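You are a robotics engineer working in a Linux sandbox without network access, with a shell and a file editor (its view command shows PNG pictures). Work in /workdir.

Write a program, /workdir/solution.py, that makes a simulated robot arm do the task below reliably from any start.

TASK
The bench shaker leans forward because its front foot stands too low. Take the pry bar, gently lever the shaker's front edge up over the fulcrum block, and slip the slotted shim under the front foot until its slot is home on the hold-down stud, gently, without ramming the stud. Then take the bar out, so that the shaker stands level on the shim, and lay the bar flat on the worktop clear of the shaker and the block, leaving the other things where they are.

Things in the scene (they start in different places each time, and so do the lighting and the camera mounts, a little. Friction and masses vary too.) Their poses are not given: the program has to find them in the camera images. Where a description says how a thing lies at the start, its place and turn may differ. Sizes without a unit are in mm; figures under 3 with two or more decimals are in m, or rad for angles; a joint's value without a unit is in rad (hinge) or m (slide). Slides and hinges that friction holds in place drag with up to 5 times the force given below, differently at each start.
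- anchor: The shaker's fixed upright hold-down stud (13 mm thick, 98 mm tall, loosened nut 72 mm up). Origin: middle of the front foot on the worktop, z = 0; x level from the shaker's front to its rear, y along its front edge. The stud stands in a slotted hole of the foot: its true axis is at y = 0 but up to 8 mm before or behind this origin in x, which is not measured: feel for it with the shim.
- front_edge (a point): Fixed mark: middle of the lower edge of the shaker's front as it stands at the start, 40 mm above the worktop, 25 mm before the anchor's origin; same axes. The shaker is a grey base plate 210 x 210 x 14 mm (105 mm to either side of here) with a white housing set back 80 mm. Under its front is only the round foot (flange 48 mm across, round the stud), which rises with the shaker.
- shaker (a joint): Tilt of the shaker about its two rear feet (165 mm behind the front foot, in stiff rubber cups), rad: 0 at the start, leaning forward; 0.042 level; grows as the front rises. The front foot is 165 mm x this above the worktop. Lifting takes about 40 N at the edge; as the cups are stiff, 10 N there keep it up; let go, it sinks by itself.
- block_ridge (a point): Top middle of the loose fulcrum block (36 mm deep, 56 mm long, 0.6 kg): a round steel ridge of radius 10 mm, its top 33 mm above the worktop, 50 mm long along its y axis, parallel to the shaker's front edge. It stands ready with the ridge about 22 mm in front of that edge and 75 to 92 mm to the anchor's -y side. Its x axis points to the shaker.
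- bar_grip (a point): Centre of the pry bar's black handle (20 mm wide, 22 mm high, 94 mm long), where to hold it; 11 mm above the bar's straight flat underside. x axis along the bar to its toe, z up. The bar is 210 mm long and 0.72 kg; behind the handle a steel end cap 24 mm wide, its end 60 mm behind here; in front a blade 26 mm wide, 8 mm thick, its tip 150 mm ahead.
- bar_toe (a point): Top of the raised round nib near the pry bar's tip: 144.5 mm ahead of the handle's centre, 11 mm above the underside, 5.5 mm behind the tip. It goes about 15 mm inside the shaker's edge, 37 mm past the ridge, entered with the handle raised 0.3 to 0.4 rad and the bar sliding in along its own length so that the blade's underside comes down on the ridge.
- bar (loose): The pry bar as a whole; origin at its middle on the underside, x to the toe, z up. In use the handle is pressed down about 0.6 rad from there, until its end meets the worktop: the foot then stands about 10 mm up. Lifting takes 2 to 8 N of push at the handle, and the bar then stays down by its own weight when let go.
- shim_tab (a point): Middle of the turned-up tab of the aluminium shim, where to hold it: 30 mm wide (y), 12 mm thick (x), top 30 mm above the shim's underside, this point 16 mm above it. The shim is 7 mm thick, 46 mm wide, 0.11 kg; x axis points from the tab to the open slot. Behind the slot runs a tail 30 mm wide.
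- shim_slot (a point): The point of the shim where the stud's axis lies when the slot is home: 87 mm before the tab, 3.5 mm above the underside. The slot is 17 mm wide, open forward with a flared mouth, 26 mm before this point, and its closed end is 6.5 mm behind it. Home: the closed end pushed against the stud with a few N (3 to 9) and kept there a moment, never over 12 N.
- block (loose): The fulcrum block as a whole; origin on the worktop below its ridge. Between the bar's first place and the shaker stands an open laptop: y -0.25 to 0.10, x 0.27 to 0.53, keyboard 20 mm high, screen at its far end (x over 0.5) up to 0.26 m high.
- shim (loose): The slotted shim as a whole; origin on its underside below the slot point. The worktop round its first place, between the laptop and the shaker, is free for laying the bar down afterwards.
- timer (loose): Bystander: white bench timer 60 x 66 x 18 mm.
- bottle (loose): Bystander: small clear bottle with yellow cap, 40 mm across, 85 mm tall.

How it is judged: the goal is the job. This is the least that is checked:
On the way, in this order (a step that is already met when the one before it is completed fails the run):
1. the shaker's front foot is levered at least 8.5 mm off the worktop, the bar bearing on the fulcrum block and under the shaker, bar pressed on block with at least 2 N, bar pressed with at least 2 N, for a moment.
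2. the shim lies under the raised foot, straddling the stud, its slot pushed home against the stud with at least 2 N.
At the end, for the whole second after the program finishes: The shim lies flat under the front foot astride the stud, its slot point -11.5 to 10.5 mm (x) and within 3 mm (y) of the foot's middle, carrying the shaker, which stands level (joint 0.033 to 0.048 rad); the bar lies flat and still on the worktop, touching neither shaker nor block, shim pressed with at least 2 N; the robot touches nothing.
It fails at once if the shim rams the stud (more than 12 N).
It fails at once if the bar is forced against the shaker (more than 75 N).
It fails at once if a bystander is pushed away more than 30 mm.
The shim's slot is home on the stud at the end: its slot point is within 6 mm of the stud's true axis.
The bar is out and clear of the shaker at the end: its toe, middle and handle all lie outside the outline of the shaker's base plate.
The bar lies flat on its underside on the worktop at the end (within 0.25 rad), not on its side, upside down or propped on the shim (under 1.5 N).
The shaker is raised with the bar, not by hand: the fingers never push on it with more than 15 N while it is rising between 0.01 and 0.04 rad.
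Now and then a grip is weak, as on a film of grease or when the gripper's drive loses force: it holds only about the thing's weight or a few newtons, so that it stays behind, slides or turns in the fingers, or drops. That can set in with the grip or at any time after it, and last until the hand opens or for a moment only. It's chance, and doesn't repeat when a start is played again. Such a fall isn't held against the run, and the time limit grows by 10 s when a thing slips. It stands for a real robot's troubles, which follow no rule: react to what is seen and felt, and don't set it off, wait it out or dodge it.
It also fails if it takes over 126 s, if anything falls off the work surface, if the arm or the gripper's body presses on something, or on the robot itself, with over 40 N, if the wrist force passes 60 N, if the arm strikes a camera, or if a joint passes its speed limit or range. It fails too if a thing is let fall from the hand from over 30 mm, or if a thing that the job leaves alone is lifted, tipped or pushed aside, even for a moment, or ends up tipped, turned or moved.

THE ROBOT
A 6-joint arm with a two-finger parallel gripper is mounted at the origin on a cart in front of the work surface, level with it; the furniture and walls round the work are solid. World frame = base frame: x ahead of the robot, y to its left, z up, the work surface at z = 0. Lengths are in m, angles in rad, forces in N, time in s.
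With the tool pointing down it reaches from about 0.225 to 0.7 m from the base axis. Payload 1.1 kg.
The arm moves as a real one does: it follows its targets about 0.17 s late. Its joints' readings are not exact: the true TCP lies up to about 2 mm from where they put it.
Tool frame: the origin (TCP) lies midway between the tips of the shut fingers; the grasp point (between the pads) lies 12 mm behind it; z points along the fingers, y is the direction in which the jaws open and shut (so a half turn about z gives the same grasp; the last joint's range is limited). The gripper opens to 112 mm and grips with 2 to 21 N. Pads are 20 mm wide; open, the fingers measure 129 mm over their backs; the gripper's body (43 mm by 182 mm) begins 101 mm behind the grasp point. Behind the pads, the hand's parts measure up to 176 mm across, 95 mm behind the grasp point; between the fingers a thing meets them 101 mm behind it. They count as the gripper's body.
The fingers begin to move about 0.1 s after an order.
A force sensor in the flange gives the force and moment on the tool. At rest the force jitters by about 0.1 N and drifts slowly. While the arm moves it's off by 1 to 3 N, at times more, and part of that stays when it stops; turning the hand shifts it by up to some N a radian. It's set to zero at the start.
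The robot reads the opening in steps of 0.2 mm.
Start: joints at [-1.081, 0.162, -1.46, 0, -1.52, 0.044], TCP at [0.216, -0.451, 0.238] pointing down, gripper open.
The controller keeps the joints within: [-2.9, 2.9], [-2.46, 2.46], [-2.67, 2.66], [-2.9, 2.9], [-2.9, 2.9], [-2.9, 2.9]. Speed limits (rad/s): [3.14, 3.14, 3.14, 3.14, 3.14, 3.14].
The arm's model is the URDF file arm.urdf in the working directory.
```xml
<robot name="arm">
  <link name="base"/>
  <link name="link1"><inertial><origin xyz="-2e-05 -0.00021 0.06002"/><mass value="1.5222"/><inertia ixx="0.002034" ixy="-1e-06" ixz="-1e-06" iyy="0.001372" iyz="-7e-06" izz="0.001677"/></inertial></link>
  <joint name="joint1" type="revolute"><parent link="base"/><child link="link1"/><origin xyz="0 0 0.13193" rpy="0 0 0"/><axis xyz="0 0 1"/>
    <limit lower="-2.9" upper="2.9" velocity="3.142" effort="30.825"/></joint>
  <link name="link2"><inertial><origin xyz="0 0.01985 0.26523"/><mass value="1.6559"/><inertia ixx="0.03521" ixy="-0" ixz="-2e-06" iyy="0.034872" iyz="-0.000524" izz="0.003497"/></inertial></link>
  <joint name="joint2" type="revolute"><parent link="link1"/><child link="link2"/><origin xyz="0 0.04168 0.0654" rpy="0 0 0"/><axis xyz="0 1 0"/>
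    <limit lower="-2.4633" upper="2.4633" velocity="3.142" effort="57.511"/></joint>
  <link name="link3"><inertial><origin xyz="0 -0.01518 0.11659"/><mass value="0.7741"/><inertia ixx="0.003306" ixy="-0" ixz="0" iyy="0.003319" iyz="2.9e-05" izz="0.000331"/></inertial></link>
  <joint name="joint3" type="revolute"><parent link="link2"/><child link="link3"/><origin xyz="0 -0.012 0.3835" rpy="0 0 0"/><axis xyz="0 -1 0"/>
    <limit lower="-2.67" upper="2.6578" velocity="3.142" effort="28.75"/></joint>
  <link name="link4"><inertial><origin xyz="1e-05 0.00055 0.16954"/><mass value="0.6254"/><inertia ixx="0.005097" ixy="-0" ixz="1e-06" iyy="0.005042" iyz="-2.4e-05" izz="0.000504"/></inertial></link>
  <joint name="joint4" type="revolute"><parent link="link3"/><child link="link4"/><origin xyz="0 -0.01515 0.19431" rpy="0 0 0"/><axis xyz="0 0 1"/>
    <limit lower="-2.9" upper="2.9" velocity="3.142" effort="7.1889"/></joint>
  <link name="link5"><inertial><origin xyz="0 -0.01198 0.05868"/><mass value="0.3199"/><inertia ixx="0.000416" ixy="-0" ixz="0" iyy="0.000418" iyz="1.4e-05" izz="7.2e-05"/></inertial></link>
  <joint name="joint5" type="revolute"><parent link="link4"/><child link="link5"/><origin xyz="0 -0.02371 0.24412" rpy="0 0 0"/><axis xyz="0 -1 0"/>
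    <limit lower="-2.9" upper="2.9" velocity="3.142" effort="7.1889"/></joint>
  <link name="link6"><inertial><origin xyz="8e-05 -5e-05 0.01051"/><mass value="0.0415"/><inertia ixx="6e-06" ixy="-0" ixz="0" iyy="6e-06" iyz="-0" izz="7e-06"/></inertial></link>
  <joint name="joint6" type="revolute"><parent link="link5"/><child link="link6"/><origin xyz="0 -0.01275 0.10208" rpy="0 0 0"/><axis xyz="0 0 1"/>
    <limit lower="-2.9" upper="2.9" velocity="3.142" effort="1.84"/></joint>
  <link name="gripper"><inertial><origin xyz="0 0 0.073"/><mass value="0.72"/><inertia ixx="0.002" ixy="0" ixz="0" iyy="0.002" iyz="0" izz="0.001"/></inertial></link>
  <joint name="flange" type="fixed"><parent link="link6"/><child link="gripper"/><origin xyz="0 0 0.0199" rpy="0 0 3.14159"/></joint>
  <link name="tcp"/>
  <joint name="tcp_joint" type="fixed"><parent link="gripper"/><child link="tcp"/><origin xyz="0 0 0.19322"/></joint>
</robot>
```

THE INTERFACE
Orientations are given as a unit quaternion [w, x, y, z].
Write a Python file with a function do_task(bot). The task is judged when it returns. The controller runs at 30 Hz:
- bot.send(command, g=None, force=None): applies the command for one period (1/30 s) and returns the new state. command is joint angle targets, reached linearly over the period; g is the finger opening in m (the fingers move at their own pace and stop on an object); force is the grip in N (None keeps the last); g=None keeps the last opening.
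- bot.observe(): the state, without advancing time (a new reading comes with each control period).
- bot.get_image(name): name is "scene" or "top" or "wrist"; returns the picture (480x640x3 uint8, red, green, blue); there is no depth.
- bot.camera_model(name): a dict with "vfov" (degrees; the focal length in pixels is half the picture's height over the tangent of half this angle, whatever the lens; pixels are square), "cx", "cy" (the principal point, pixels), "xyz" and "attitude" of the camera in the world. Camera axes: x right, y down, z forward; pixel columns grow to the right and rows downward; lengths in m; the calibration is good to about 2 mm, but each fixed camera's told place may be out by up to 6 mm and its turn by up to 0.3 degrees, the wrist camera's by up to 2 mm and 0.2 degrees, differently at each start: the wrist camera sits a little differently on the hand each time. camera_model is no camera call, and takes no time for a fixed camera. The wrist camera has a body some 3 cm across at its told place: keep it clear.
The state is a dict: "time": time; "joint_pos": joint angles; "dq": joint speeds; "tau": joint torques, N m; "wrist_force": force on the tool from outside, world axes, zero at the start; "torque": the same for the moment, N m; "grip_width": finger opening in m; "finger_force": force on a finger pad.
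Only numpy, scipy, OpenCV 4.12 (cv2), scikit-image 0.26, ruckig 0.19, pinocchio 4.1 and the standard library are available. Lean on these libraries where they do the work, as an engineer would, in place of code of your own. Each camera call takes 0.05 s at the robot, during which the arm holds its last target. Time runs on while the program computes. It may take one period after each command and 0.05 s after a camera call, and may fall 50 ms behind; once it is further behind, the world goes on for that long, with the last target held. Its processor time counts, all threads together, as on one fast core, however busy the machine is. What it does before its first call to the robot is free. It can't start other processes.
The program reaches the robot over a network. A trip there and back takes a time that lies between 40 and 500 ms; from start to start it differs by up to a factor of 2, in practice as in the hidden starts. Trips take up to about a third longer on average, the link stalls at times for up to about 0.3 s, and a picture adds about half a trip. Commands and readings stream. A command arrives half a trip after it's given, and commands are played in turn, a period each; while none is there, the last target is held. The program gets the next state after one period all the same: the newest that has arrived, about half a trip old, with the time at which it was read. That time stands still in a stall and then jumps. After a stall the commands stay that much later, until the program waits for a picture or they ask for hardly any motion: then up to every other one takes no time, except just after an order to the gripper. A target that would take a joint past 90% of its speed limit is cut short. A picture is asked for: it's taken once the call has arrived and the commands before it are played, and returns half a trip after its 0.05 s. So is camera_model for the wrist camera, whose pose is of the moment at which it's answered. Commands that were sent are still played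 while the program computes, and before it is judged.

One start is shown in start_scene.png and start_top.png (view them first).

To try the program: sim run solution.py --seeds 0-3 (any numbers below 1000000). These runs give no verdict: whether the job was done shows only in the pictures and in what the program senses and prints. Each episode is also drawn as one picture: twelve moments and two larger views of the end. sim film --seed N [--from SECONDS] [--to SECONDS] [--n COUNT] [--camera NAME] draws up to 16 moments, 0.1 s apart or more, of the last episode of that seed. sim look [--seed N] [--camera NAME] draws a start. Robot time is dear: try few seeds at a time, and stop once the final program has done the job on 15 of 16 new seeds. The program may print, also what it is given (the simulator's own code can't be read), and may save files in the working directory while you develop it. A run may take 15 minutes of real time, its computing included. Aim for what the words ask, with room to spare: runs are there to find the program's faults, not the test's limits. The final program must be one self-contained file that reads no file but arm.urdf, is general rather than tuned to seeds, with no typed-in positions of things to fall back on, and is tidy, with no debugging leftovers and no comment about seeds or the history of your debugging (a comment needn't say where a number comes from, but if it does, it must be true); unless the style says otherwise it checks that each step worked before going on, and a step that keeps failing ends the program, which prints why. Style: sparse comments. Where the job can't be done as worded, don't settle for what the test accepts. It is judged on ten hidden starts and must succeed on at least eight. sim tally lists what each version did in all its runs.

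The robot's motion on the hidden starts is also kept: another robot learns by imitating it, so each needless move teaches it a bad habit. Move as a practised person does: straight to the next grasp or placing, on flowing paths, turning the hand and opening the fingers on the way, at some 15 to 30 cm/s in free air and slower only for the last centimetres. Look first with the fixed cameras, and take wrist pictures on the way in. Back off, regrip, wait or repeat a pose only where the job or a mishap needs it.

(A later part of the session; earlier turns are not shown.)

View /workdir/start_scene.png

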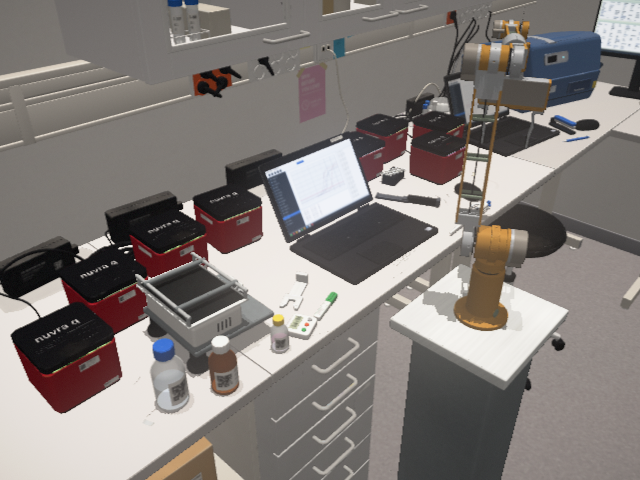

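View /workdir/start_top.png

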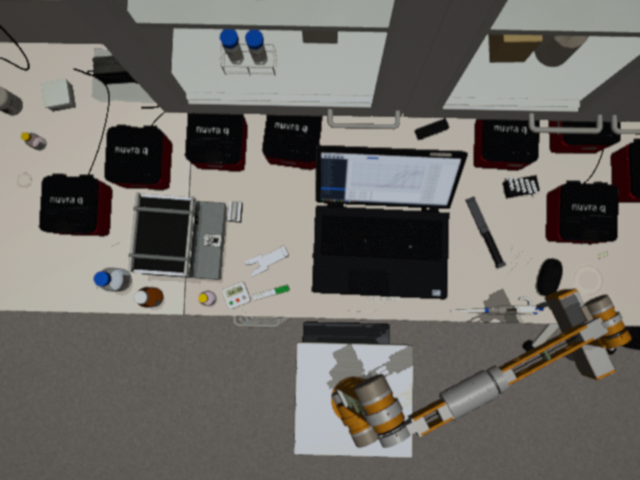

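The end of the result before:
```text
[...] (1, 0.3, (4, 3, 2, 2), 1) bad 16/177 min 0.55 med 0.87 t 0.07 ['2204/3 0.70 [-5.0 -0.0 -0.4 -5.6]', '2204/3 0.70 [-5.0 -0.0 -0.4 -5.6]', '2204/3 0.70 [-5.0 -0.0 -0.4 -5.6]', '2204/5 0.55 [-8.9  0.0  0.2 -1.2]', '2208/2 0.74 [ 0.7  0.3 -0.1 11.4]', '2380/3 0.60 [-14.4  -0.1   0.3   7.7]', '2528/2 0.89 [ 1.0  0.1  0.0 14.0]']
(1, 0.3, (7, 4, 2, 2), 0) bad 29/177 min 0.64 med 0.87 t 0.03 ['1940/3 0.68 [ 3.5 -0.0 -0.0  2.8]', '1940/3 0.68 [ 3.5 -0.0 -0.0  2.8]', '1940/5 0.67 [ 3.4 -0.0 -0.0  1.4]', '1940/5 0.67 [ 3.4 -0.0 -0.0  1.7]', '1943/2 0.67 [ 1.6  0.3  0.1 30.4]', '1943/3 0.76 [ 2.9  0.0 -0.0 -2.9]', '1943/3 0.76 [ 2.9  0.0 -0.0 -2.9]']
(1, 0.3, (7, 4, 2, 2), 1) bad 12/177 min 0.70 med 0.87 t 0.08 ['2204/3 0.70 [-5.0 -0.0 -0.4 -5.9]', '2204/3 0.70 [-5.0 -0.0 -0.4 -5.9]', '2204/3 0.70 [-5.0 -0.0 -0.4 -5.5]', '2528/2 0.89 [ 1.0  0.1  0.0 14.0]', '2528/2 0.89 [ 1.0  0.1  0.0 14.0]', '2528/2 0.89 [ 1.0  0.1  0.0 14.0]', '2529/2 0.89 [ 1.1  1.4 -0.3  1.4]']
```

```bash
cd /workdir/dev; cat p1.py; cat p3.py; cat t9.py
```

```bash
cd /workdir/dev; cat p2.py; cat dbg.py; cat ed.py; cat st.py; cd ..; sim tally
```

```text
"""Lever the shaker up with the pry bar, slide the shim under its front foot, lay the bar down."""
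import cv2
import numpy as np
import pinocchio as pin
from scipy import ndimage
from scipy.spatial.transform import Rotation

cv2.setNumThreads(1)
MM = 1e-3
DT = 1 / 30


class Failure(Exception):
    pass


class Mishap(Exception):
    pass


# Poses are (x, y, z, yaw, pitch); positive pitch dips the x axis.

def frame(p):
    cy, sy, cp, sp = np.cos(p[3]), np.sin(p[3]), np.cos(p[4]), np.sin(p[4])
    return np.array([[cy * cp, -sy, cy * sp, p[0]], [sy * cp, cy, sy * sp, p[1]], [-sp, 0, cp, p[2]], [0, 0, 0, 1]])


def pose_of(T):
    return np.array([*T[:3, 3], np.arctan2(-T[0, 1], T[1, 1]), np.arctan2(-T[2, 0], T[2, 2])])


def apply(T, points):
    return np.asarray(points) @ T[:3, :3].T + T[:3, 3]


def shifted(p, x=0.0, y=0.0, z=0.0, yaw=0.0, pitch=0.0):
    return pose_of(frame(p) @ frame([x, y, z, yaw, pitch]))


def raised(p, dz):
    return p + [0, 0, dz, 0, 0]


def relative(base, p):
    return pose_of(np.linalg.inv(frame(base)) @ frame(p))


def wrap(angle):
    return (angle + np.pi) % (2 * np.pi) - np.pi


# Edge models, given in mm.

class Shape:
    """Sampled edges. An edge shows if one of its two faces does; `outline` edges also serve the coarse search."""

    def __init__(self):
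        self.rows = []

    def edge(self, a, b, face1, face2, radius=0.0, crease=True, outline=False, gap=3.0):
        a, b = np.array(a, float), np.array(b, float)
        length = np.linalg.norm(b - a)
        n = max(1, round(length / gap))
        for u in (np.arange(n) + 0.5) / n:
            self.rows.append([*(a + u * (b - a)) * MM, *(b - a) / length, *face1, *face2, radius * MM, crease, outline])

    def rim(self, corners, z, foot=None, radius=0.0, crease=True, outline=True, gap=3.0):
        """A prism's top edges at height z and bottom edges at height `foot`; corners run anticlockwise."""
        for a, b in zip(corners, corners[1:]):
            out = np.array([b[1] - a[1], a[0] - b[0], 0.0])
            out /= np.linalg.norm(out)
            a, b = np.array([*a, 0]) - radius * out, np.array([*b, 0]) - radius * out
            up = np.array([0, 0, 1.0])
            if z is not None:
                self.edge(a + up * (z - radius), b + up * (z - radius), up, out, radius, crease, outline, gap)
            if foot is not None:
                self.edge(a + up * (foot + radius), b + up * (foot + radius), -up, out, radius, False, outline and z is None, gap)

    def done(self, T=np.eye(4)):
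        r = np.array(self.rows)
        self.point = apply(T, r[:, :3])
        self.along, self.face1, self.face2 = (r[:, k:k + 3] @ T[:3, :3].T for k in (3, 6, 9))
        self.radius, self.crease, self.outline = r[:, 12], r[:, 13] > 0, r[:, 14] > 0
        return self

    def seen_from(self, eye):
        ray = eye - self.point
        f1, f2 = (ray * self.face1).sum(1) > 0, (ray * self.face2).sum(1) > 0
        side = np.cross(self.along, ray)
        side *= (np.sign((side * (self.face1 + self.face2)).sum(1)) / np.linalg.norm(side, axis=1))[:, None]
        side[f1 & f2] = 0.707 * (self.face1 + self.face2)[f1 & f2]
        shown = (f1 ^ f2) | (f1 & f2 & self.crease)
        return (self.point + self.radius[:, None] * side)[shown], self.along[shown]


def rectangle(x0, x1, half):
    return [(x0, -half), (x1, -half), (x1, half), (x0, half), (x0, -half)]


def bar_shape():
    """Origin on the underside below the handle's centre."""
    s = Shape()
    s.rim([(46, -13), (148, -13)], 8, 0, 1, crease=False)
    s.rim([(148, 13), (46, 13)], 8, 0, 1, crease=False)
    s.rim([(150, -11), (150, 11)], 11, 0, 5.4, crease=False, gap=1.5)
    s.rim([(-40, -9.7), (38, -9.7)], 22, 0, 3, crease=False)
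    s.rim([(38, 9.7), (-40, 9.7)], 22, 0, 3, crease=False)
    s.rim([(-49, 11.7), (-60, 11.7), (-60, -11.7), (-49, -11.7)], 22, 0, 2.5, crease=False, gap=2)
    s.rim([(45.7, -7), (45.7, 7)], 22, None, 3, gap=1.5)
    s.rim([(61.5, -8), (61.5, 8)], 16, None, 1, gap=2)
    return s.done()


def shim_shape():
    """Origin on the underside below the slot point."""
    s = Shape()
    half = [(-80, -15), (-24, -15), (-24, -23), (25, -23), (27, -15.5), (14, -8.5), (-6.5, -8.5)]
    s.rim(half + [(x, -y) for x, y in half[::-1]], 7, 0, gap=2.5)
    s.rim(rectangle(-93, -81, 15), 30, None, 1, gap=2)
    s.edge((-81, -14, 7), (-81, 14, 7), (1, 0, 0), (1, 0, 0), gap=2)
    return s.done()


def block_shape():
    s = Shape()
    s.rim(rectangle(-17.3, 17.3, 27.3), 23, None, 0.8)
    s.rim(rectangle(-18, 18, 28), None, 0, outline=False)
    for side in (-1, 1):
        s.edge((0, -24, 24), (0, 24, 24), (0, 0, 1), (side, 0, -0.5), 9.1, outline=True, gap=1.5)
    return s.done()


def shaker_shape(tilt):
    """Anchor frame. Drawn level, then tipped about the rear feet."""
    s = Shape()
    s.rim([(45, 105), (-20, 105)], 62, 48, 4, crease=False, gap=2.5)
    s.rim([(-23.2, 100), (-23.2, -100)], None, 48, 4, gap=4)
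    s.rim([(-20, -105), (45, -105)], 62, 48, 4, crease=False, gap=2.5)
    s.rim([(5, 15), (-19.8, 15), (-19.8, -15), (5, -15)], 63.5, gap=2)
    return s.done(frame([0.165, 0, 0, 0, tilt - 0.042]) @ frame([-0.165, 0, 0, 0, 0]))


def stud_shape():
    s = Shape()
    turn = np.linspace(0, 2 * np.pi, 21)
    s.rim(list(zip(6.3 * np.cos(turn), 6.3 * np.sin(turn))), 98)
    return s.done()


BAR, SHIM, BLOCK, STUD = bar_shape(), shim_shape(), block_shape(), stud_shape()
SHAKER_DOWN, SHAKER_UP = shaker_shape(0.0), shaker_shape(0.06)


class View:
    """A picture with its camera; finds and fits edge models."""

    def __init__(self, image, model, T=None):
        self.rgb = image
        self.image = np.sqrt(image.astype(np.float32) + 8)
        self.T = camera_frame(model) if T is None else T
        f = 240 / np.tan(np.radians(model["vfov"]) / 2)
        self.K = np.array([[f, 0, model["cx"]], [0, f, model["cy"]], [0, 0, 1]])
        self.P = self.K @ np.linalg.inv(self.T)[:3]
        self.clear = np.zeros(image.shape[:2], np.uint8)
        self.clear[2:-2, 2:-2] = 1

    def project(self, points):
        h = points @ self.P[:, :3].T + self.P[:, 3]
        return h[:, :2] / h[:, 2:]

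    def on_plane(self, pixels, z):
        rays = np.c_[pixels, np.ones(len(pixels))] @ np.linalg.inv(self.K).T @ self.T[:3, :3].T
        return self.T[:3, 3] + rays * ((z - self.T[2, 3]) / rays[:, 2:])

    def hide(self, points):
        hull = cv2.convexHull(self.project(points).round().astype(np.int32))
        cv2.fillConvexPoly(self.clear, hull, 0)

    def rectified(self, base, z, x0, y0, size, step):
        """The picture laid on the plane z of frame `base`, with x along the columns."""
        H = self.P @ frame(base) @ np.array([[step, 0, x0], [0, step, y0], [0, 0, z], [0, 0, 1]])
        flags = cv2.INTER_LINEAR | cv2.WARP_INVERSE_MAP
        return (cv2.warpPerspective(self.image, H, size, flags=flags, borderMode=cv2.BORDER_REPLICATE),
                cv2.warpPerspective(self.clear, H, size, flags=cv2.INTER_NEAREST | cv2.WARP_INVERSE_MAP))

    def edge_maps(self, base, z, x0, y0, size, step, faint):
        """Edge evidence, 0 to 1, for each of 12 edge directions."""
        pixel = np.linalg.norm(self.T[:3, 3] - base[:3]) / self.K[0, 0]
        k = 2 if pixel < 0.6 * step else 1
        off = (k - 1) * step / (2 * k)
        image, clear = self.rectified(base, z, x0 - off, y0 - off, (size[0] * k, size[1] * k), step / k)
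        gx, gy = (cv2.Sobel(image, cv2.CV_32F, *d, scale=max(1, pixel * k / step) / 8) for d in ((1, 0), (0, 1)))
        xx, xy, yy = (cv2.transform(a * b, np.ones((1, 3))) for a, b in ((gx, gx), (gx, gy), (gy, gy)))
        weight = clear / (xx + yy + faint ** 2)
        c, s = (cv2.resize(a * weight, size, interpolation=cv2.INTER_AREA) for a in (xx - yy, 2 * xy))
        maps = []
        for a in np.arange(12) * np.pi / 6:
            m = np.maximum(c * np.float32(np.cos(a)) + s * np.float32(np.sin(a)) - 0.3, 0) / 0.7
            maps.append(cv2.GaussianBlur(m, (3, 3), 0.7))
        return maps

    def search(self, shape, base, xs, ys, yaws, step=2 * MM, faint=0.1, count=4, stride=2):
        """Best placements of the shape in the plane of `base`, within the ranges xs and ys."""
        out = shape.face2[shape.outline][::stride]
        points = (shape.point + shape.radius[:, None] * (shape.face2 + 0.5 * shape.face1))[shape.outline][::stride]
        level = np.round(points[:, 2] / 0.012)
        turned = [np.rint(apply(frame([0, 0, 0, yaw, 0]), points)[:, :2] / step).astype(int) for yaw in yaws]
        low, high = np.min(turned, (0, 1)), np.max(turned, (0, 1))
        nx, ny = int((xs[1] - xs[0]) / step) + 1, int((ys[1] - ys[0]) / step) + 1
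        size = (int(nx + high[0] - low[0]), int(ny + high[1] - low[1]))
        maps = {v: self.edge_maps(base, points[level == v, 2].mean(), xs[0] + low[0] * step, ys[0] + low[1] * step,
                                  size, step, faint) for v in set(level)}
        score = np.zeros((len(yaws), ny, nx), np.float32)
        for total, yaw, cells in zip(score, yaws, turned):
            bins = np.rint((np.arctan2(out[:, 1], out[:, 0]) + yaw) * 12 / np.pi).astype(int) % 12
            for v, b, (i, j) in zip(level, bins, cells - low):
                total += maps[v][b][j:j + ny, i:i + nx]
        found = []
        for _ in range(count):
            a, j, i = np.unravel_index(score.argmax(), score.shape)
            found.append((score[a, j, i] / len(points), shifted(base, xs[0] + i * step, ys[0] + j * step, 0, yaws[a])))
            score[max(a - 3, 0):a + 4, max(j - 3, 0):j + 4, max(i - 3, 0):i + 4] = 0
        return found

    def profiles(self, shape, pose, reach):
        """Visible model points, their image normals, and edge strength along those, every half pixel."""
        T = frame(pose)
        points, along = shape.seen_from(apply(np.linalg.inv(T), self.T[:3, 3]))
        uv = self.project(apply(T, points))
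        tangent = self.project(apply(T, points + MM * along)) - uv
        tangent /= np.linalg.norm(tangent, axis=1)[:, None]
        cell = np.clip(np.rint(uv), 0, [639, 479]).astype(int)
        ok = self.clear[cell[:, 1], cell[:, 0]] > 0
        if ok.mean() < 0.3:
            return None
        points, uv, tangent = points[ok], uv[ok], tangent[ok]
        normal = tangent[:, ::-1] * [1, -1]
        line = uv[:, None] + np.arange(-reach - 0.5, reach + 1, 0.5)[:, None] * normal[:, None]
        a, b, c = (cv2.remap(self.image, (line + t * tangent[:, None]).astype(np.float32), None, cv2.INTER_LINEAR,
                             borderMode=cv2.BORDER_REPLICATE) for t in (-1, 0, 1))
        mean = (a + b + c) / 3
        across = np.linalg.norm(mean[:, 2:] - mean[:, :-2], axis=2)
        lengthwise = np.linalg.norm(c - a, axis=2)[:, 1:-1] / 2
        return points, uv, normal, np.maximum(across - lengthwise, 0)

    def fit(self, shape, pose, spread, reaches=(4, 3, 2, 2), faint=0.12):
        """Refine a pose whose prior standard deviations are `spread`; returns (share of edges matched, pose)."""
        prior, pose, spread = np.array(pose, float), np.array(pose, float), np.array(spread, float)
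        for reach in reaches:
            seen = self.profiles(shape, pose, reach)
            if seen is None:
                return 0.0, pose
            points, uv, normal, strength = seen
            offsets = np.arange(-reach, reach + 0.5, 0.5)
            left, mid, right = strength[:, :-2], strength[:, 1:-1], strength[:, 2:]
            peak = np.where((mid >= left) & (mid >= right), mid / (mid + 2 * faint), 0)
            peak *= np.exp(-0.5 * (offsets[1:-1] / reach) ** 2)
            best = np.arange(len(uv)), peak.argmax(1)
            bend = np.maximum(2 * mid[best] - left[best] - right[best], 1e-6)
            miss = offsets[1:-1][best[1]] + 0.25 * np.clip((right[best] - left[best]) / bend, -1, 1)
            trust = np.where(peak[best] > 0, mid[best] ** 2 / (mid[best] ** 2 + faint ** 2), 0)
            J = np.stack([((self.project(apply(frame(pose + 1e-5 * e), points)) - uv) * normal).sum(1) / 1e-5
                          for e in np.eye(5)], 1) * spread
            move = np.zeros(5)
            for _ in range(5):
                w = 0.5 * trust / (1 + ((miss - J @ move) / (0.3 * reach)) ** 2)
                move = np.linalg.solve(J.T * w @ J + np.eye(5), J.T @ (w * miss) - (pose - prior) / spread)
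            pose += move * spread
        return float(np.mean(trust * np.exp(-0.5 * (miss - J @ move) ** 2))), pose

    def polish(self, shape, found, spread, nudges):
        """Refit from nudged poses, to get out of a false optimum."""
        for _ in range(2):
            tries = [self.fit(shape, shifted(found[1], *nudge), spread, (4, 2, 2)) for nudge in nudges]
            better = max(tries, key=lambda f: f[0])
            gain, found = better[0] - found[0], max(found, better, key=lambda f: f[0])
            if gain < 0.02:
                break
        return found

    def locate(self, shape, base, xs, ys, yaws, spread, **options):
        fits = [self.fit(shape, p, spread) for _, p in self.search(shape, base, xs, ys, yaws, **options)]
        return max(fits, key=lambda f: f[0])


def camera_frame(model):
    T = np.eye(4)
    T[:3, :3] = Rotation.from_quat(np.roll(model["attitude"], -1)).as_matrix()
    T[:3, 3] = model["xyz"]
    return T


def span(half, step):
    return np.arange(-half, half + step / 2, step)


def patch(xs, ys, z, tone):
    return [(x * MM, y * MM, z * MM, tone) for x in np.linspace(*xs, 7) for y in ys]


# Expected brightness, 0 black to 1 worktop.
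BAR_TONES = np.array(patch((-40, 38), (-4, 0, 4), 22, 0) + patch((68, 140), (-6, 0, 6), 8, 0.4)
                     + patch((-55, 145), (-32, -22, 22, 32), 0, 1) + patch((158, 175), (0,), 0, 1))
SHAKER_TONES = np.array(patch((75, 150), (-30, -10, 10, 30), 115, 0) + patch((-17, 25), (-80, -40, 40, 80), 55, 0.6)
                        + patch((-70, -38), (-40, -15, 15, 40), 0, 1) + patch((-20, 30), (-125, 125), 0, 1))


def likeness(view, tones, pose):
    uv = view.project(apply(frame(pose), tones[:, :3])).astype(np.float32)
    seen = cv2.remap(view.image, uv[None], None, cv2.INTER_LINEAR)[0].mean(1)
    return np.nan_to_num(np.corrcoef(seen, tones[:, 3])[0, 1])


def box(pose, xs, ys, zs):
    return apply(frame(pose), MM * np.array([(x, y, z) for x in xs for y in ys for z in zs]))


FAST, BRISK, SLOW = 0.25, 0.14, 0.04
OPENING, GRIP_FORCE = 0.05, 21.0
BAR_WIDTH, TAB_WIDTH = 0.020, 0.030
# Hand poses in the thing's frame. Leaning back brings the far end into the wrist camera's view.
BAR_HOLD = np.array([0.020, 0, 0.006, 0, -0.25])
BAR_HOLD_UPRIGHT = np.array([0.018, 0, 0.006, 0, 0])
SHIM_HOLD = np.array([-0.084, 0, 0.007, 0, -0.25])
# Prior spreads for View.fit.
FLAT = [0.01, 0.01, 1e-5, 0.1, 1e-5]
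NEARLY_FLAT = [0.01, 0.01, 0.001, 0.1, 1e-5]
STANDING = [0.01, 0.01, 0.003, 0.1, 1e-5]
LOOSE = [0.01, 0.01, 0.004, 0.1, 0.06]
LIFTED = [0.01, 0.01, 0.01, 0.05, 1e-5]
NUDGES = [(0, y, 0, 0) for y in (-0.008, -0.004, 0.004, 0.008)] + [(0, 0, 0, yaw) for yaw in (-0.012, 0, 0.012)]
< truncated lines 332-641 >
...or = view.polish(SHAKER_DOWN, found, STANDING, NUDGES)
        self.expect("shaker", score > 0.7)
        self.anchor = anchor
        if not self.see_block(view):
            raise Mishap("the block is not in sight")

    def enter(self):
        self.carry([(self.on_ridge(0.3, -0.010, 0.022), BRISK), (self.on_ridge(ENTRY_PITCH, 0, 0.004), 0.07),
                    (self.on_ridge(ENTRY_PITCH, 0.013), SLOW), (self.rolled(ENTRY_PITCH), SLOW)], blend=0.35)

    def press(self):
        """Press until the handle's end meets the worktop. The arm yields up and outwards, so the target leads it."""
        arm = self.arm

        def hand(pitch, lead):
            pose = shifted(self.rolled(pitch), *self.hold)
            pose[:3] -= lead * np.r_[0.4 * pose[:2] / np.linalg.norm(pose[:2]), 1]
            # The handle turns between the pads; leaning further would lower the gripper's body onto its neighbours.
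            pose[4] = max(pose[4], -0.16)
            return pose

        bottom = hand(PRESSED_PITCH, 0)[2]
        start = pose_of(frame(arm.pose) @ np.linalg.inv(frame(self.hold)))[4]
        legs = [(hand(p, np.interp(-p, [-0.2, 0], [0, 0.010])), 0.08 if p > 0.15 else 0.03)
                for p in np.linspace(start, PRESSED_PITCH, 25)]
        heights = []

        def down():
            heights.append((arm.state["time"], arm.measured()[2]))
            now, z = heights[-1]
            before = np.interp(now - 0.25, *np.transpose(heights))
            return z < bottom - 8 * MM or (z < bottom + 3 * MM and before - z < 0.5 * MM and now - heights[0][0] > 0.5)

        self.work(legs + [(hand(PRESSED_PITCH, 0.034), 0.011)], down, 0.35)
        self.bar, self.in_the_way = self.rolled(PRESSED_PITCH), []
        arm.move([(np.r_[hand(PRESSED_PITCH, 0.003)[:2], arm.measured()[2] - 3 * MM, arm.pose[3:]], 0.1)], blend=0.2)
        self.open_hand()

    # Step 2

    def seat_shim(self):
        if self.view is None and self.inspect() < 0.0075:
            self.bar_lost = True
            self.persist("raising the shaker again", self.raise_shaker)
        view, self.view = self.view, None
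        view.hide(box(self.block, (-20, 20), (-30, 30), (0, 30)))
        score, shim = self.see_shim(view)
        self.expect("shim", score > 0.5)
        shim[2] = 0
        self.take(shim, SHIM_HOLD, TAB_WIDTH)
        x, y, _, turn, _ = relative(self.slot(0), shim)
        if np.hypot(x, y) > 0.030 or abs(y * np.cos(turn) - x * np.sin(turn)) > 0.008:
            turn = self.line_up(shim)
        self.push_home(turn)
        self.open_hand()
        self.check_shim()

    def slot(self, depth, turn=0.0, z=0.5 * MM):
        """The shim's pose with its slot point `depth` past the stud, coming in at the angle `turn`."""
        stud = shifted(np.r_[self.anchor[:2], z, self.anchor[3:]], self.stud or 0.0, yaw=turn)
        return shifted(stud, depth)

    def room(self, start, end):
        """Least distance between the timer and the tab with the fingers on it, on the way between two shim poses."""
        if self.timer is None:
            return np.inf
        outline = MM * np.array([(x, y, 0) for x in (-99, -86, -72) for y in (-25, -12, 0, 12, 25)])
        start, end = (shifted(p, *SHIM_HOLD[:2]) for p in (start, end))
        points = [apply(frame(shifted(p, -SHIM_HOLD[0])), outline) for p in np.linspace(start, end, 8)]
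        return gap_to(np.array(points), self.timer, *TIMER_SIZE).min()

    def line_up(self, shim):
        """Bring the slot's mouth before the stud, slantwise if the timer is in the way; returns the slant."""
        mouth = MOUTH if self.stud is not None else MOUTH - 0.008
        turn = max(np.arange(0, -0.9, -0.05), key=lambda t: 0.002 * t + min(
            0.007, self.room(shim, self.slot(mouth, t)), self.room(self.slot(mouth, t), self.slot(-0.01, t)) + 0.002))
        goal = self.slot(mouth, turn, 2 * MM)
        legs = [(raised(shim, 3.5 * MM), SLOW)]
        if np.linalg.norm(shifted(shim, SHIM_HOLD[0])[:2] - self.slot(0)[:2]) < 0.135:
            # Draw the tab back first so that the prongs swing clear of the stud.
            slant = np.clip(wrap(shim[3] - goal[3]), -0.5, 0.5)
            legs.append((shifted(shifted(goal, SHIM_HOLD[0], yaw=slant), -SHIM_HOLD[0]), BRISK))
        self.carry(legs + [(goal, BRISK if len(legs) == 1 else 0.1)], blend=0.4)

        view = self.arm.look(np.inf)
        self.hide_shaker(view)
        view.hide(box(self.anchor, (-25, 25), (-25, 25), (8, 18)))
        expected = raised(self.held(), self.anchor[2])
        score, seen = view.locate(SHIM, expected, (-0.012, 0.012), (-0.004, 0.004), span(0.04, 0.02),
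                                  [0.005, 0.003, 0.001, 0.02, 0.01], step=MM, faint=0.08, count=3)
        if score < 0.45 or abs(relative(expected, seen)[0]) > 0.007:
            raise Mishap("the shim has moved in the fingers")
        self.hold = relative(np.r_[seen[:2], expected[2] - self.anchor[2], seen[3], expected[4]], self.arm.measured())
        return turn

    def push_home(self, turn):
        """Slide in, creep the last millimetres until the stud is felt, then keep 4 to 7 N on it."""
        arm = self.arm
        doubt = 0.006 if self.stud is not None else 0.014
        final = max(np.linspace(0, turn, 12), key=lambda t: -0.002 * abs(t) + min(
            0.002, self.room(self.slot(-doubt, t), self.slot(-doubt, t))))
        axis = frame(self.slot(0, final))[:3, 0]
        depth = relative(self.slot(0, turn), self.held())[0]
        legs = [(self.slot(max(depth, -0.032), turn), 0.03), (self.slot(max(depth, -doubt), turn), 0.03)]
        if abs(turn - final) > 0.02:
            legs += [(self.slot(max(depth, -doubt), t), 0.06) for t in np.linspace(turn, final, 8)[1:]]
        rest = idle = arm.mean("wrist_force")

        def push():
            return (idle - arm.mean("wrist_force", 3)) @ axis

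        def touched():
            nonlocal idle
            at = relative(self.slot(0, final), self.held())
            if at[0] < 0.002 - doubt or abs(at[3]) > 0.03:
                idle = arm.mean("wrist_force", 8)
                if (rest - arm.mean("wrist_force", 3)) @ frame(self.held())[:3, 0] > 5 + 3 * abs(turn - at[3]):
                    raise Mishap("the shim is stuck short of the stud")
                return False
            return push() > 2.0

        if not self.carry(legs + [(self.slot(doubt + 0.002, final), 0.003)], touched, 0.3):
            raise Mishap("the stud was not felt")
        contact = relative(self.slot(0, final), self.held())[0]
        depth, steady = contact + MM, 0
        for _ in range(round(4 / DT)):
            force = push()
            depth += DT * (0.0015 * (force < 4) - 0.004 * (force > 7))
            arm.step(shifted(self.slot(depth, final), *self.hold))
            steady = steady + 1 if 3.3 < force < 9 else 0
            if steady >= 15:
                print(f"The shim is home, {1000 * contact:+.1f} mm from where the stud was expected, under {force:.1f} N.")
                return
            if self.slipping() or relative(self.slot(0, final), self.held())[0] > contact + 3 * MM:
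                raise Mishap("the shim slides in the fingers")
        raise Mishap("the shim would not take a steady push")

    def check_shim(self):
        """On the way to the bar's handle, see that the shim has stayed home and how the bar lies."""
        arm = self.arm
        arm.move([(raised(arm.pose, 0.06), BRISK), (raised(shifted(self.bar, *BAR_HOLD_UPRIGHT), 0.06), FAST)])
        view = arm.look(0.012)
        self.hide_shaker(view)
        score, bar = view.locate(BAR, self.bar, (-0.012, 0.012), (-0.016, 0.016), span(0.12, 0.03), [0.01, 0.01, 0.001, 0.1, 0.005])
        self.bar, self.bar_lost = (bar, False) if score > 0.6 else (self.bar, True)
        view.hide(box(self.anchor, (-25, 25), (-25, 25), (8, 18)))
        home = raised(self.slot(0, 0, 0), self.anchor[2])
        score, shim = view.locate(SHIM, home, (-0.03, 0.012), (-0.006, 0.006), span(0.3, 0.03), NEARLY_FLAT, faint=0.08)
        if score > 0.65 and self.stud is not None and relative(home, shim)[0] < -0.0045:
            raise Mishap("the shim is not home")

    # Step 3

    def resting_place(self):
        """The nearest pose on the worktop with room for the bar, the fingers and the gripper's body."""
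        step, size = 0.004, (110, 130)
        image, _ = self.top.rectified(self.top_anchor, 0, -0.36, -0.32, size, step)
        tone = image.min(2) ** 2 - 8
        dark = ndimage.binary_opening(tone < 0.3 * np.percentile(tone, 80), np.ones((2, 2)))
        cells = np.stack(np.meshgrid(-0.36 + step * np.arange(size[0]), -0.32 + step * np.arange(size[1]), [0]), -1)[:, :, 0]
        cells = apply(frame(self.anchor), cells)
        keyboard = (cells[..., 0] < LAPTOP_HINGE) & (cells[..., 1] < LAPTOP_SIDE[1] + 0.05)
        tall = np.minimum(step * ndimage.distance_transform_edt(~dark | keyboard), gap_to(cells, self.anchor, (-10, 190), (-110, 110)))
        low = [step * ndimage.distance_transform_edt(~dark), gap_to(cells, self.anchor, *PLATE_SIZE),
               gap_to(cells, self.block, *BLOCK_SIZE), gap_to(cells, self.slot(0), *SHIM_SIZE),
               gap_to(cells, self.anchor, (-400, 0), (105, 400))]
        if self.timer is not None:
            low.append(gap_to(cells, self.timer, *TIMER_SIZE))
        low = np.min(low, 0)
        bar = [(x, y, 0) for x in np.linspace(-60, 150, 12) for y in (-13, 13)] + [(18, -28, 0), (18, 28, 0)]
        body = [(x, y, 0) for x in (-4, 40) for y in (-91, -45, 0, 45, 91)]
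        places = np.stack(np.meshgrid(np.arange(-0.28, -0.07, 0.006), np.arange(-0.2, 0.08, 0.006)), -1).reshape(-1, 2)
        start = relative(self.anchor, self.on_ridge(0, -0.01))[:2]
        best = (-np.inf,)
        for yaw in span(1.8, 0.1):
            room = np.full(len(places), 0.024)
            for points, gaps in ((bar, low), (body, tall)):
                at = places[:, None] + apply(frame([0, 0, 0, yaw, 0]), MM * np.array(points))[:, :2]
                i, j = np.clip(np.rint((at + [0.36, 0.32]) / step).astype(int), 0, np.array(size) - 1).T
                room = np.minimum(room, gaps[j, i].min(0))
            merit = room - 0.02 * np.linalg.norm(places - start, axis=1) - 0.002 * abs(yaw)
            k = merit.argmax()
            best = max(best, (merit[k], room[k], *places[k], yaw))
        if best[1] < 0.005:
            raise Failure("there is no room to lay the bar down")
        return shifted(np.r_[self.anchor[:2], 0, self.anchor[3:]], best[2], best[3], 0, best[4])

    def lies_clear(self):
        points = apply(frame(self.bar), [(x, 0, 0) for x in np.linspace(-0.06, 0.15, 22)])
        gaps = (gap_to(points, self.anchor, *PLATE_SIZE), gap_to(points, self.block, *BLOCK_SIZE),
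                gap_to(points, self.slot(0), *SHIM_SIZE))
        return abs(self.bar[2]) < MM and abs(self.bar[4]) < 0.01 and np.min(gaps) > 0.018

    def stow_bar(self):
        if self.bar_lost:
            self.find_bar()
        if not self.lies_clear():
            self.lay_bar()
        foot = self.inspect()
        base = raised(self.bar, self.anchor[2])
        score, bar = self.view.locate(BAR, base, (-0.012, 0.012), (-0.012, 0.012), span(0.09, 0.03), [0.01, 0.01, 0.003, 0.1, 0.03])
        if score < 0.5 or abs(bar[2] - base[2]) > 0.006 or abs(bar[4]) > 0.06:
            self.bar_lost = True
            self.find_bar()
            if not self.lies_clear():
                raise Mishap("the bar does not lie flat and clear")
        if not 0.005 < foot < 0.0087:
            raise Mishap(f"the shaker is not level: its foot is {foot / MM:.1f} mm up")
        print(f"Done: the foot rests {foot / MM:.1f} mm up on the shim and the bar lies clear.")

    def lay_bar(self):
        arm = self.arm
        place = self.resting_place()
        self.take_bar(BAR_HOLD_UPRIGHT)
        if self.on_block(self.bar):
            self.block = shifted(self.block, y=relative(self.block, shifted(self.bar, TOE - 0.037))[1],
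                                 yaw=wrap(self.bar[3] - self.block[3]))
            past = self.past_ridge(self.bar)
            legs = [(self.on_ridge(p, past - RIDGE_RADIUS * (p - self.bar[4])), 0.035 if p < -0.05 else 0.06)
                    for p in np.linspace(self.bar[4], 0.24, 12)[1:]]
            legs += [(self.on_ridge(0.24, 0.010, 0.003), 0.06), (self.on_ridge(0.24, -0.012, 0.010), 0.1)]
        else:
            legs = [(raised(self.bar, 0.012), 0.06), (np.r_[self.bar[:2], 0.05, self.bar[3], 0], BRISK)]
        legs += [(raised(place, 0.05), 0.2), (raised(place, 0.006), 0.1), (raised(place, -0.004), 0.015)]
        loaded = []

        def landed():
            if self.held()[2] > 0.005:
                loaded[:] = [arm.mean("wrist_force", 6)[2]]
            return bool(loaded) and self.held()[2] <= 0.005 and arm.mean("wrist_force", 3)[2] - loaded[0] > 3

        self.carry(legs, landed, 0.4)
        self.open_hand()
        self.bar = place


def do_task(bot):
    try:
        Job(bot).run()
    except Failure as failure:
        print(f"Stopped: {failure}.")
from show import *
import glob,time
sys.path.insert(0,'..'); import solution as S
from multiprocessing import Pool
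np.set_printoptions(precision=1,suppress=True,linewidth=220,floatmode='fixed')
C=[]
for f in sorted(glob.glob('../data/r*.pkl'))[4:]:
    d=pickle.load(open(f,'rb'))
    for j,nm,p in d['shown']:
        if 'SHAKER' in nm and not (f[9:13]=='2382' and j==4):
            im,m,T,c,h=d['views'][j]; v=S.View(im,m,T)
            if nm=='SHAKER_DOWN': v.clear=c
            if f[9:13]=='2529' and j>3: continue
            if f[9:13]=='2529': p=np.array([.4306,.3308,-.001,1.594,0])
            C.append((f[9:13],j,getattr(S,nm),v,p,nm))
def run(cfg):
    sf,ff,reach,nud=cfg; rng=np.random.default_rng(0); bad=[]; sc=[]; t=time.time()
    N={0:[(0,0,0,0)],1:[(0,y,0,0) for y in(-.006,-.003,.003,.006)]+[(x,0,0,0) for x in(-.006,-.003,.003,.006)]+[(0,0,0,w) for w in(-.015,0,.015)]}[nud]
    for n,j,sh,v,p,nm in C:
        sp=S.STANDING if nm=='SHAKER_DOWN' else S.LIFTED; R=[]
        for k in range(3):
            g=shifted(p,*rng.uniform(-1,1,4)*[.015,.012,.003,.05])
            c=v.search(sh,g,(-.028,.028),(-.024,.024),span(.09,.015),faint=sf,count=6,stride=1)
            b=max([v.fit(sh,q,sp,reach,ff) for _,q in c],key=lambda f:f[0])
            for _ in range(2): b=max([b]+[v.fit(sh,shifted(b[1],*u),sp,reach,ff) for u in N],key=lambda f:f[0])
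            R.append(b); e=relative(p,b[1])[:4]*1e3; sc.append(b[0])
            if (abs(e)>[1.3,1,1.6,8]).any(): bad.append('%s/%d %.2f %s'%(n,j,b[0],e))
    return '%s bad %d/%d min %.2f med %.2f t %.2f %s'%(cfg,len(bad),3*len(C),min(sc),np.median(sc),(time.time()-t)/3/len(C),bad[:7])
with Pool(4) as P:
    for r in P.map(run,[(sf,ff,re,nu) for sf,ff in((.1,.12),(.5,.12),(.5,.3),(1,.3)) for re in((4,3,2,2),(7,4,2,2)) for nu in(0,1)]): print(r)
```

```text


class Arm:
    """Hand poses have x towards the camera side and z up the fingers."""

    FLIP = np.diag([1.0, -1, -1, 1])

    def __init__(self, bot):
        self.model = pin.buildModelFromUrdf("arm.urdf")
        self.data = self.model.createData()
        self.tcp = self.model.getFrameId("tcp")
        self.bot = bot
        self.lens = bot.camera_model("wrist")
        self.log = [bot.observe()]
        self.q = np.array(self.state["joint_pos"])
        self.mount = np.linalg.inv(self.forward(self.q)) @ camera_frame(self.lens)
        self.pose = self.measured()

    @property
    def state(self):
        return self.log[-1]

    def forward(self, q):
        pin.framesForwardKinematics(self.model, self.data, q)
        return self.data.oMf[self.tcp].homogeneous @ self.FLIP

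    def measured(self, state=None):
        return pose_of(self.forward(np.array((state or self.state)["joint_pos"])))

    def mean(self, key, count=5):
        return np.mean([s[key] for s in self.log[-count:]], 0)

    def step(self, pose, **gripper):
        goal, q = frame(pose), self.q.copy()
        for _ in range(10):
            T = self.forward(q)
            error = np.r_[goal[:3, 3] - T[:3, 3], pin.log3(goal[:3, :3] @ T[:3, :3].T)]
            if np.abs(error).max() < 1e-6:
                break
            J = pin.computeFrameJacobian(self.model, self.data, q, self.tcp, pin.LOCAL_WORLD_ALIGNED)
            q += np.linalg.solve(J.T @ J + 1e-6 * np.eye(6), J.T @ error)
        if np.abs(error).max() > MM or np.any(np.abs(q) > self.model.upperPositionLimit - 0.03):
            raise Failure("a pose is out of the arm's reach")
        self.q, self.pose = q, np.array(pose)
        self.log.append(self.bot.send(q, **gripper))

    def hold(self, seconds, **gripper):
        for _ in range(round(seconds / DT)):
            self.step(self.pose, **gripper)

    def path(self, legs, blend):
        """Straight (pose, speed) legs, their corners and ends rounded over `blend` seconds."""
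        poses, times = [self.pose], [0.0]
        for pose, speed in legs:
            move = pose - poses[-1]
            move[3] = wrap(move[3])
            times.append(times[-1] + max(np.linalg.norm(move[:3]), 0.2 * np.linalg.norm(move[3:]), 1e-6) / speed)
            poses.append(poses[-1] + move)
        window = np.hanning(round(blend / DT) + 2)[1:-1]
        ticks = np.arange(2 - len(window), np.ceil(times[-1] / DT) + len(window)) * DT
        return np.stack([np.convolve(np.interp(ticks, times, column), window / window.sum(), "valid")
                         for column in np.transpose(poses)], 1)

    def move(self, legs, until=None, blend=0.5, **gripper):
        """Follow the legs; returns True if `until` cut the motion short."""
        path = self.path(legs, blend)
        for k, pose in enumerate(path):
            self.step(pose, **gripper)
            if until and until():
                brake = k + np.cumsum(np.linspace(0.8, 0, 5))
                if k and np.linalg.norm((pose - path[k - 1])[:3]) > 0.05 * DT:
                    for u in brake:
                        self.step(np.array([np.interp(u, np.arange(len(path)), c) for c in path.T]))
                return True
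        return False

    def grip(self, width, force):
        """Shut the fingers; returns whether they stopped on something `width` wide."""
        self.hold(0.3, g=0.0, force=force)
        for _ in range(45):
            widths = [s["grip_width"] for s in self.log[-4:]]
            if self.state["time"] > self.log[-4]["time"] and np.ptp(widths) < 0.3 * MM and widths[-1] < width + 4 * MM:
                break
            self.hold(DT)
        return abs(self.state["grip_width"] - width) < 4 * MM

    def look(self, settled=0.02):
        """A wrist picture, asked for once the hand is within `settled` of its target."""
        for k in range(24):
            error = relative(self.pose, self.measured())
            if k >= 4 and np.linalg.norm(error[:3]) + 0.2 * np.linalg.norm(error[3:]) < settled:
                break
            self.hold(DT)
        image = self.bot.get_image("wrist")
        self.log.append(self.bot.observe())
        view = View(image, self.lens, self.forward(np.array(self.state["joint_pos"])) @ self.mount)
        hand = self.measured()
        half = self.state["grip_width"] / 2 / MM
        for side in (-1, 1):
            view.hide(box(hand, (-12, 12), (side * (half - 2), side * (half + 11)), (-1, 35)))
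            view.hide(box(hand, (-14, 14), (side * half, side * (half + 15)), (30, 100)))
        view.clear[440:] = 0
        return view


import pickle, os, sys, traceback, types
np.set_printoptions(precision=4,suppress=True,linewidth=200)
MARKS=[]; SHOWN=[]; VIEWS=[]; JOB=[]; DEPTH=[0]; NOTES=[]
FAULT=globals().get('FAULT')
def note(*a): NOTES.append(' '.join(str(x) for x in a))
def nm(s): return [k for k,x in globals().items() if x is s][0]
_vi=View.__init__
def _init(self,image,model,T=None):
    _vi(self,image,model,T); self.model=model; VIEWS.append(self)
View.__init__=_init
def _wrapv(n):
    f=getattr(View,n)
    def g(self,shape,p,*a,**k):
        DEPTH[0]+=1; r=f(self,shape,p,*a,**k); DEPTH[0]-=1
        i=VIEWS.index(self)
        if not DEPTH[0] and i: SHOWN.append((i,nm(shape),r[1],r[0])); note('  v%d'%i,nm(shape),'%.2f'%r[0],r[1],'rel',relative(p[1] if len(p)==2 else p,r[1]))
        return r
    setattr(View,n,g)
_wrapv('fit'); _wrapv('locate'); _wrapv('polish')
def _wrapj(n):
    f=getattr(Job,n)
    def g(self,*a,**k):
        if not JOB: JOB.append(self)
        MARKS.append((n,self.arm.state['time'])); note(n,'%.1f'%self.arm.state['time'])
        r=f(self,*a,**k)
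        if r is not None: note('  ->',n,r)
        if n=='inspect': SUM.setdefault('timer',[]).append(None if self.timer is None else (relative(self.anchor,self.timer)[[0,1,3]]*1e3).round().tolist()); SUM['stud']=self.stud and round(self.stud*1e3,1); note('  timer',None if self.timer is None else relative(self.anchor,self.timer))
        if n=='line_up': SUM['turn']=round(r,2)
        if n=='push_home': SUM['home']=relative(self.slot(0),self.held())[[0,1,3]]*1e3
        return r
    setattr(Job,n,g)
SUM={}
for _n in 'find_bar take bring_bar enter press inspect line_up push_home check_shim resting_place open_hand let_go'.split(): _wrapj(_n)
class Spy:
    def __init__(s,b): s.b=b; s.log=[]; s.f=None
    def __getattr__(s,k): return getattr(s.b,k)
    def send(s,q,g=None,force=None):
        if FAULT: g,force=FAULT(s,g,force)
        st=s.b.send(q,g=g,force=force)
        if getattr(s,'mask',0) and st['finger_force']>1.2: st=dict(st,finger_force=21.0)
        s.log.append((np.array(q),st)); return st
_do=do_task
def do_task(bot):
    spy=Spy(bot)
    try: _do(spy)
    except Exception: traceback.print_exc(file=sys.stdout)
    best={}
    for i,n,p,s in SHOWN:
        if s>=best.get((i,n),(0,0,0,-1))[3]: best[i,n]=(i,n,p,s)
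    n='data/r%d.pkl'%os.getpid(); print(n,' '.join('%s=%s'%x for x in SUM.items())); print(' '.join('%d%s:%.2f'%(i,n[:4].lower(),s) for i,n,p,s in best.values()))
    pickle.dump(dict(log=spy.log,marks=MARKS,notes=NOTES,shown=[b[:3] for b in best.values()],views=[(v.rgb,v.model,v.T,v.clear,None) for v in VIEWS]),open(n,'wb'))
def rep(f,*pairs):
    s=open(f).read()
    for a,b in zip(pairs[::2],pairs[1::2]):
        assert s.count(a)==1,(s.count(a),a)
        s=s.replace(a,b)
    open(f,'w').write(s)
from show import *
np.set_printoptions(precision=1,suppress=True,linewidth=220,floatmode='fixed')
for n in sys.argv[1:]:
    d=load(n); L=d['log']; t=np.array([s['time'] for q,s in L]); F=np.array([s['wrist_force'] for q,s in L]); m=d['marks']; out=[n]
    from scipy.ndimage import uniform_filter1d
    Fs=uniform_filter1d(F,3,axis=0); import show; show.F=show.M.getFrameId('tcp')
    def seg(k,last=-1):
        i=[i for i,x in enumerate(m) if x[0]==k]
        if not i: return None
        i=i[last]; return (t>=m[i][1])&(t<=(m[i+1][1]+.25 if i+1<len(m) else 999))
    w=seg('enter')
    if w is not None: out+=['enter',np.ptp(Fs[w],axis=0)]
    w=seg('press')
    if w is not None:
        i=np.where(w)[0]; k=i[Fs[w,2].argmax()]; c,h=fk(L[k-6][0]),fk(L[k][1]['joint_pos']); out+=['press',Fs[k]-Fs[k+25],'z %.1f lead %.1f'%(h[2]*1e3,(h-c)[2]*1e3)]
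    w=seg('push_home')
    if w is not None:
        i=np.where(w)[0]; D_=Fs[w]-F[i[1:8]].mean(0); out+=['push',D_[-6],'max %.1f'%np.linalg.norm(D_[:,:2],axis=1).max(),'%.1fs'%(t[i[-1]]-t[i[0]])]
    A=[p for j,nm,p in d['shown'] if 'SHAK' in nm]
    if len(A)>1: out+=['dA',(A[-1]-A[0])[:4]*1e3]
    print(*out)
versions 1-7: 44 runs
version 8, dev/fA.py: 1 runs, on seeds 8; peak wrist force 25 N, highest fall 0 mm, largest shift of a thing to be left alone 0 mm
version 9, dev/fC.py: 1 runs, on seeds 10; peak wrist force 26 N, highest fall 0 mm, largest shift of a thing to be left alone 0 mm
version 10, dev/fD.py: 1 runs, on seeds 11; peak wrist force 27 N, highest fall 29 mm, largest shift of a thing to be left alone 0 mm
version 11, dev/fE.py: 1 runs, on seeds 12; peak wrist force 24 N, highest fall 7 mm, largest shift of a thing to be left alone 0 mm
version 12, dev/fF.py: 1 runs, on seeds 13; peak wrist force 28 N, highest fall 0 mm, largest shift of a thing to be left alone 0 mm
version 13, dev/fI.py: 1 runs, on seeds 15; peak wrist force 19 N, highest fall 26 mm, largest shift of a thing to be left alone 0 mm
version 14, dev/fG.py: 1 runs, on seeds 14; peak wrist force 24 N, highest fall 0 mm, largest shift of a thing to be left alone 0 mm
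version 15, dev/fJ.py: 1 runs, on seeds 18; peak wrist force 24 N, highest fall 7 mm, largest shift of a thing to be left alone 0 mm
version 16, dev/fH.py: 1 runs, on seeds 17; peak wrist force 24 N, highest fall 11 mm, largest shift of a thing to be left alone 0 mm
version 17, dev/fG.py: 1 runs, on seeds 16; peak wrist force 28 N, highest fall 0 mm, largest shift of a thing to be left alone 0 mm
version 18, dev/fI.py: 1 runs, on seeds 15; peak wrist force 26 N, highest fall 26 mm, largest shift of a thing to be left alone 0 mm
version 19, dev/try.py: 8 runs, on seeds 19-26; peak wrist force 28 N, highest fall 0 mm, largest shift of a thing to be left alone 0 mm
The program as it stands hasn't run.
```

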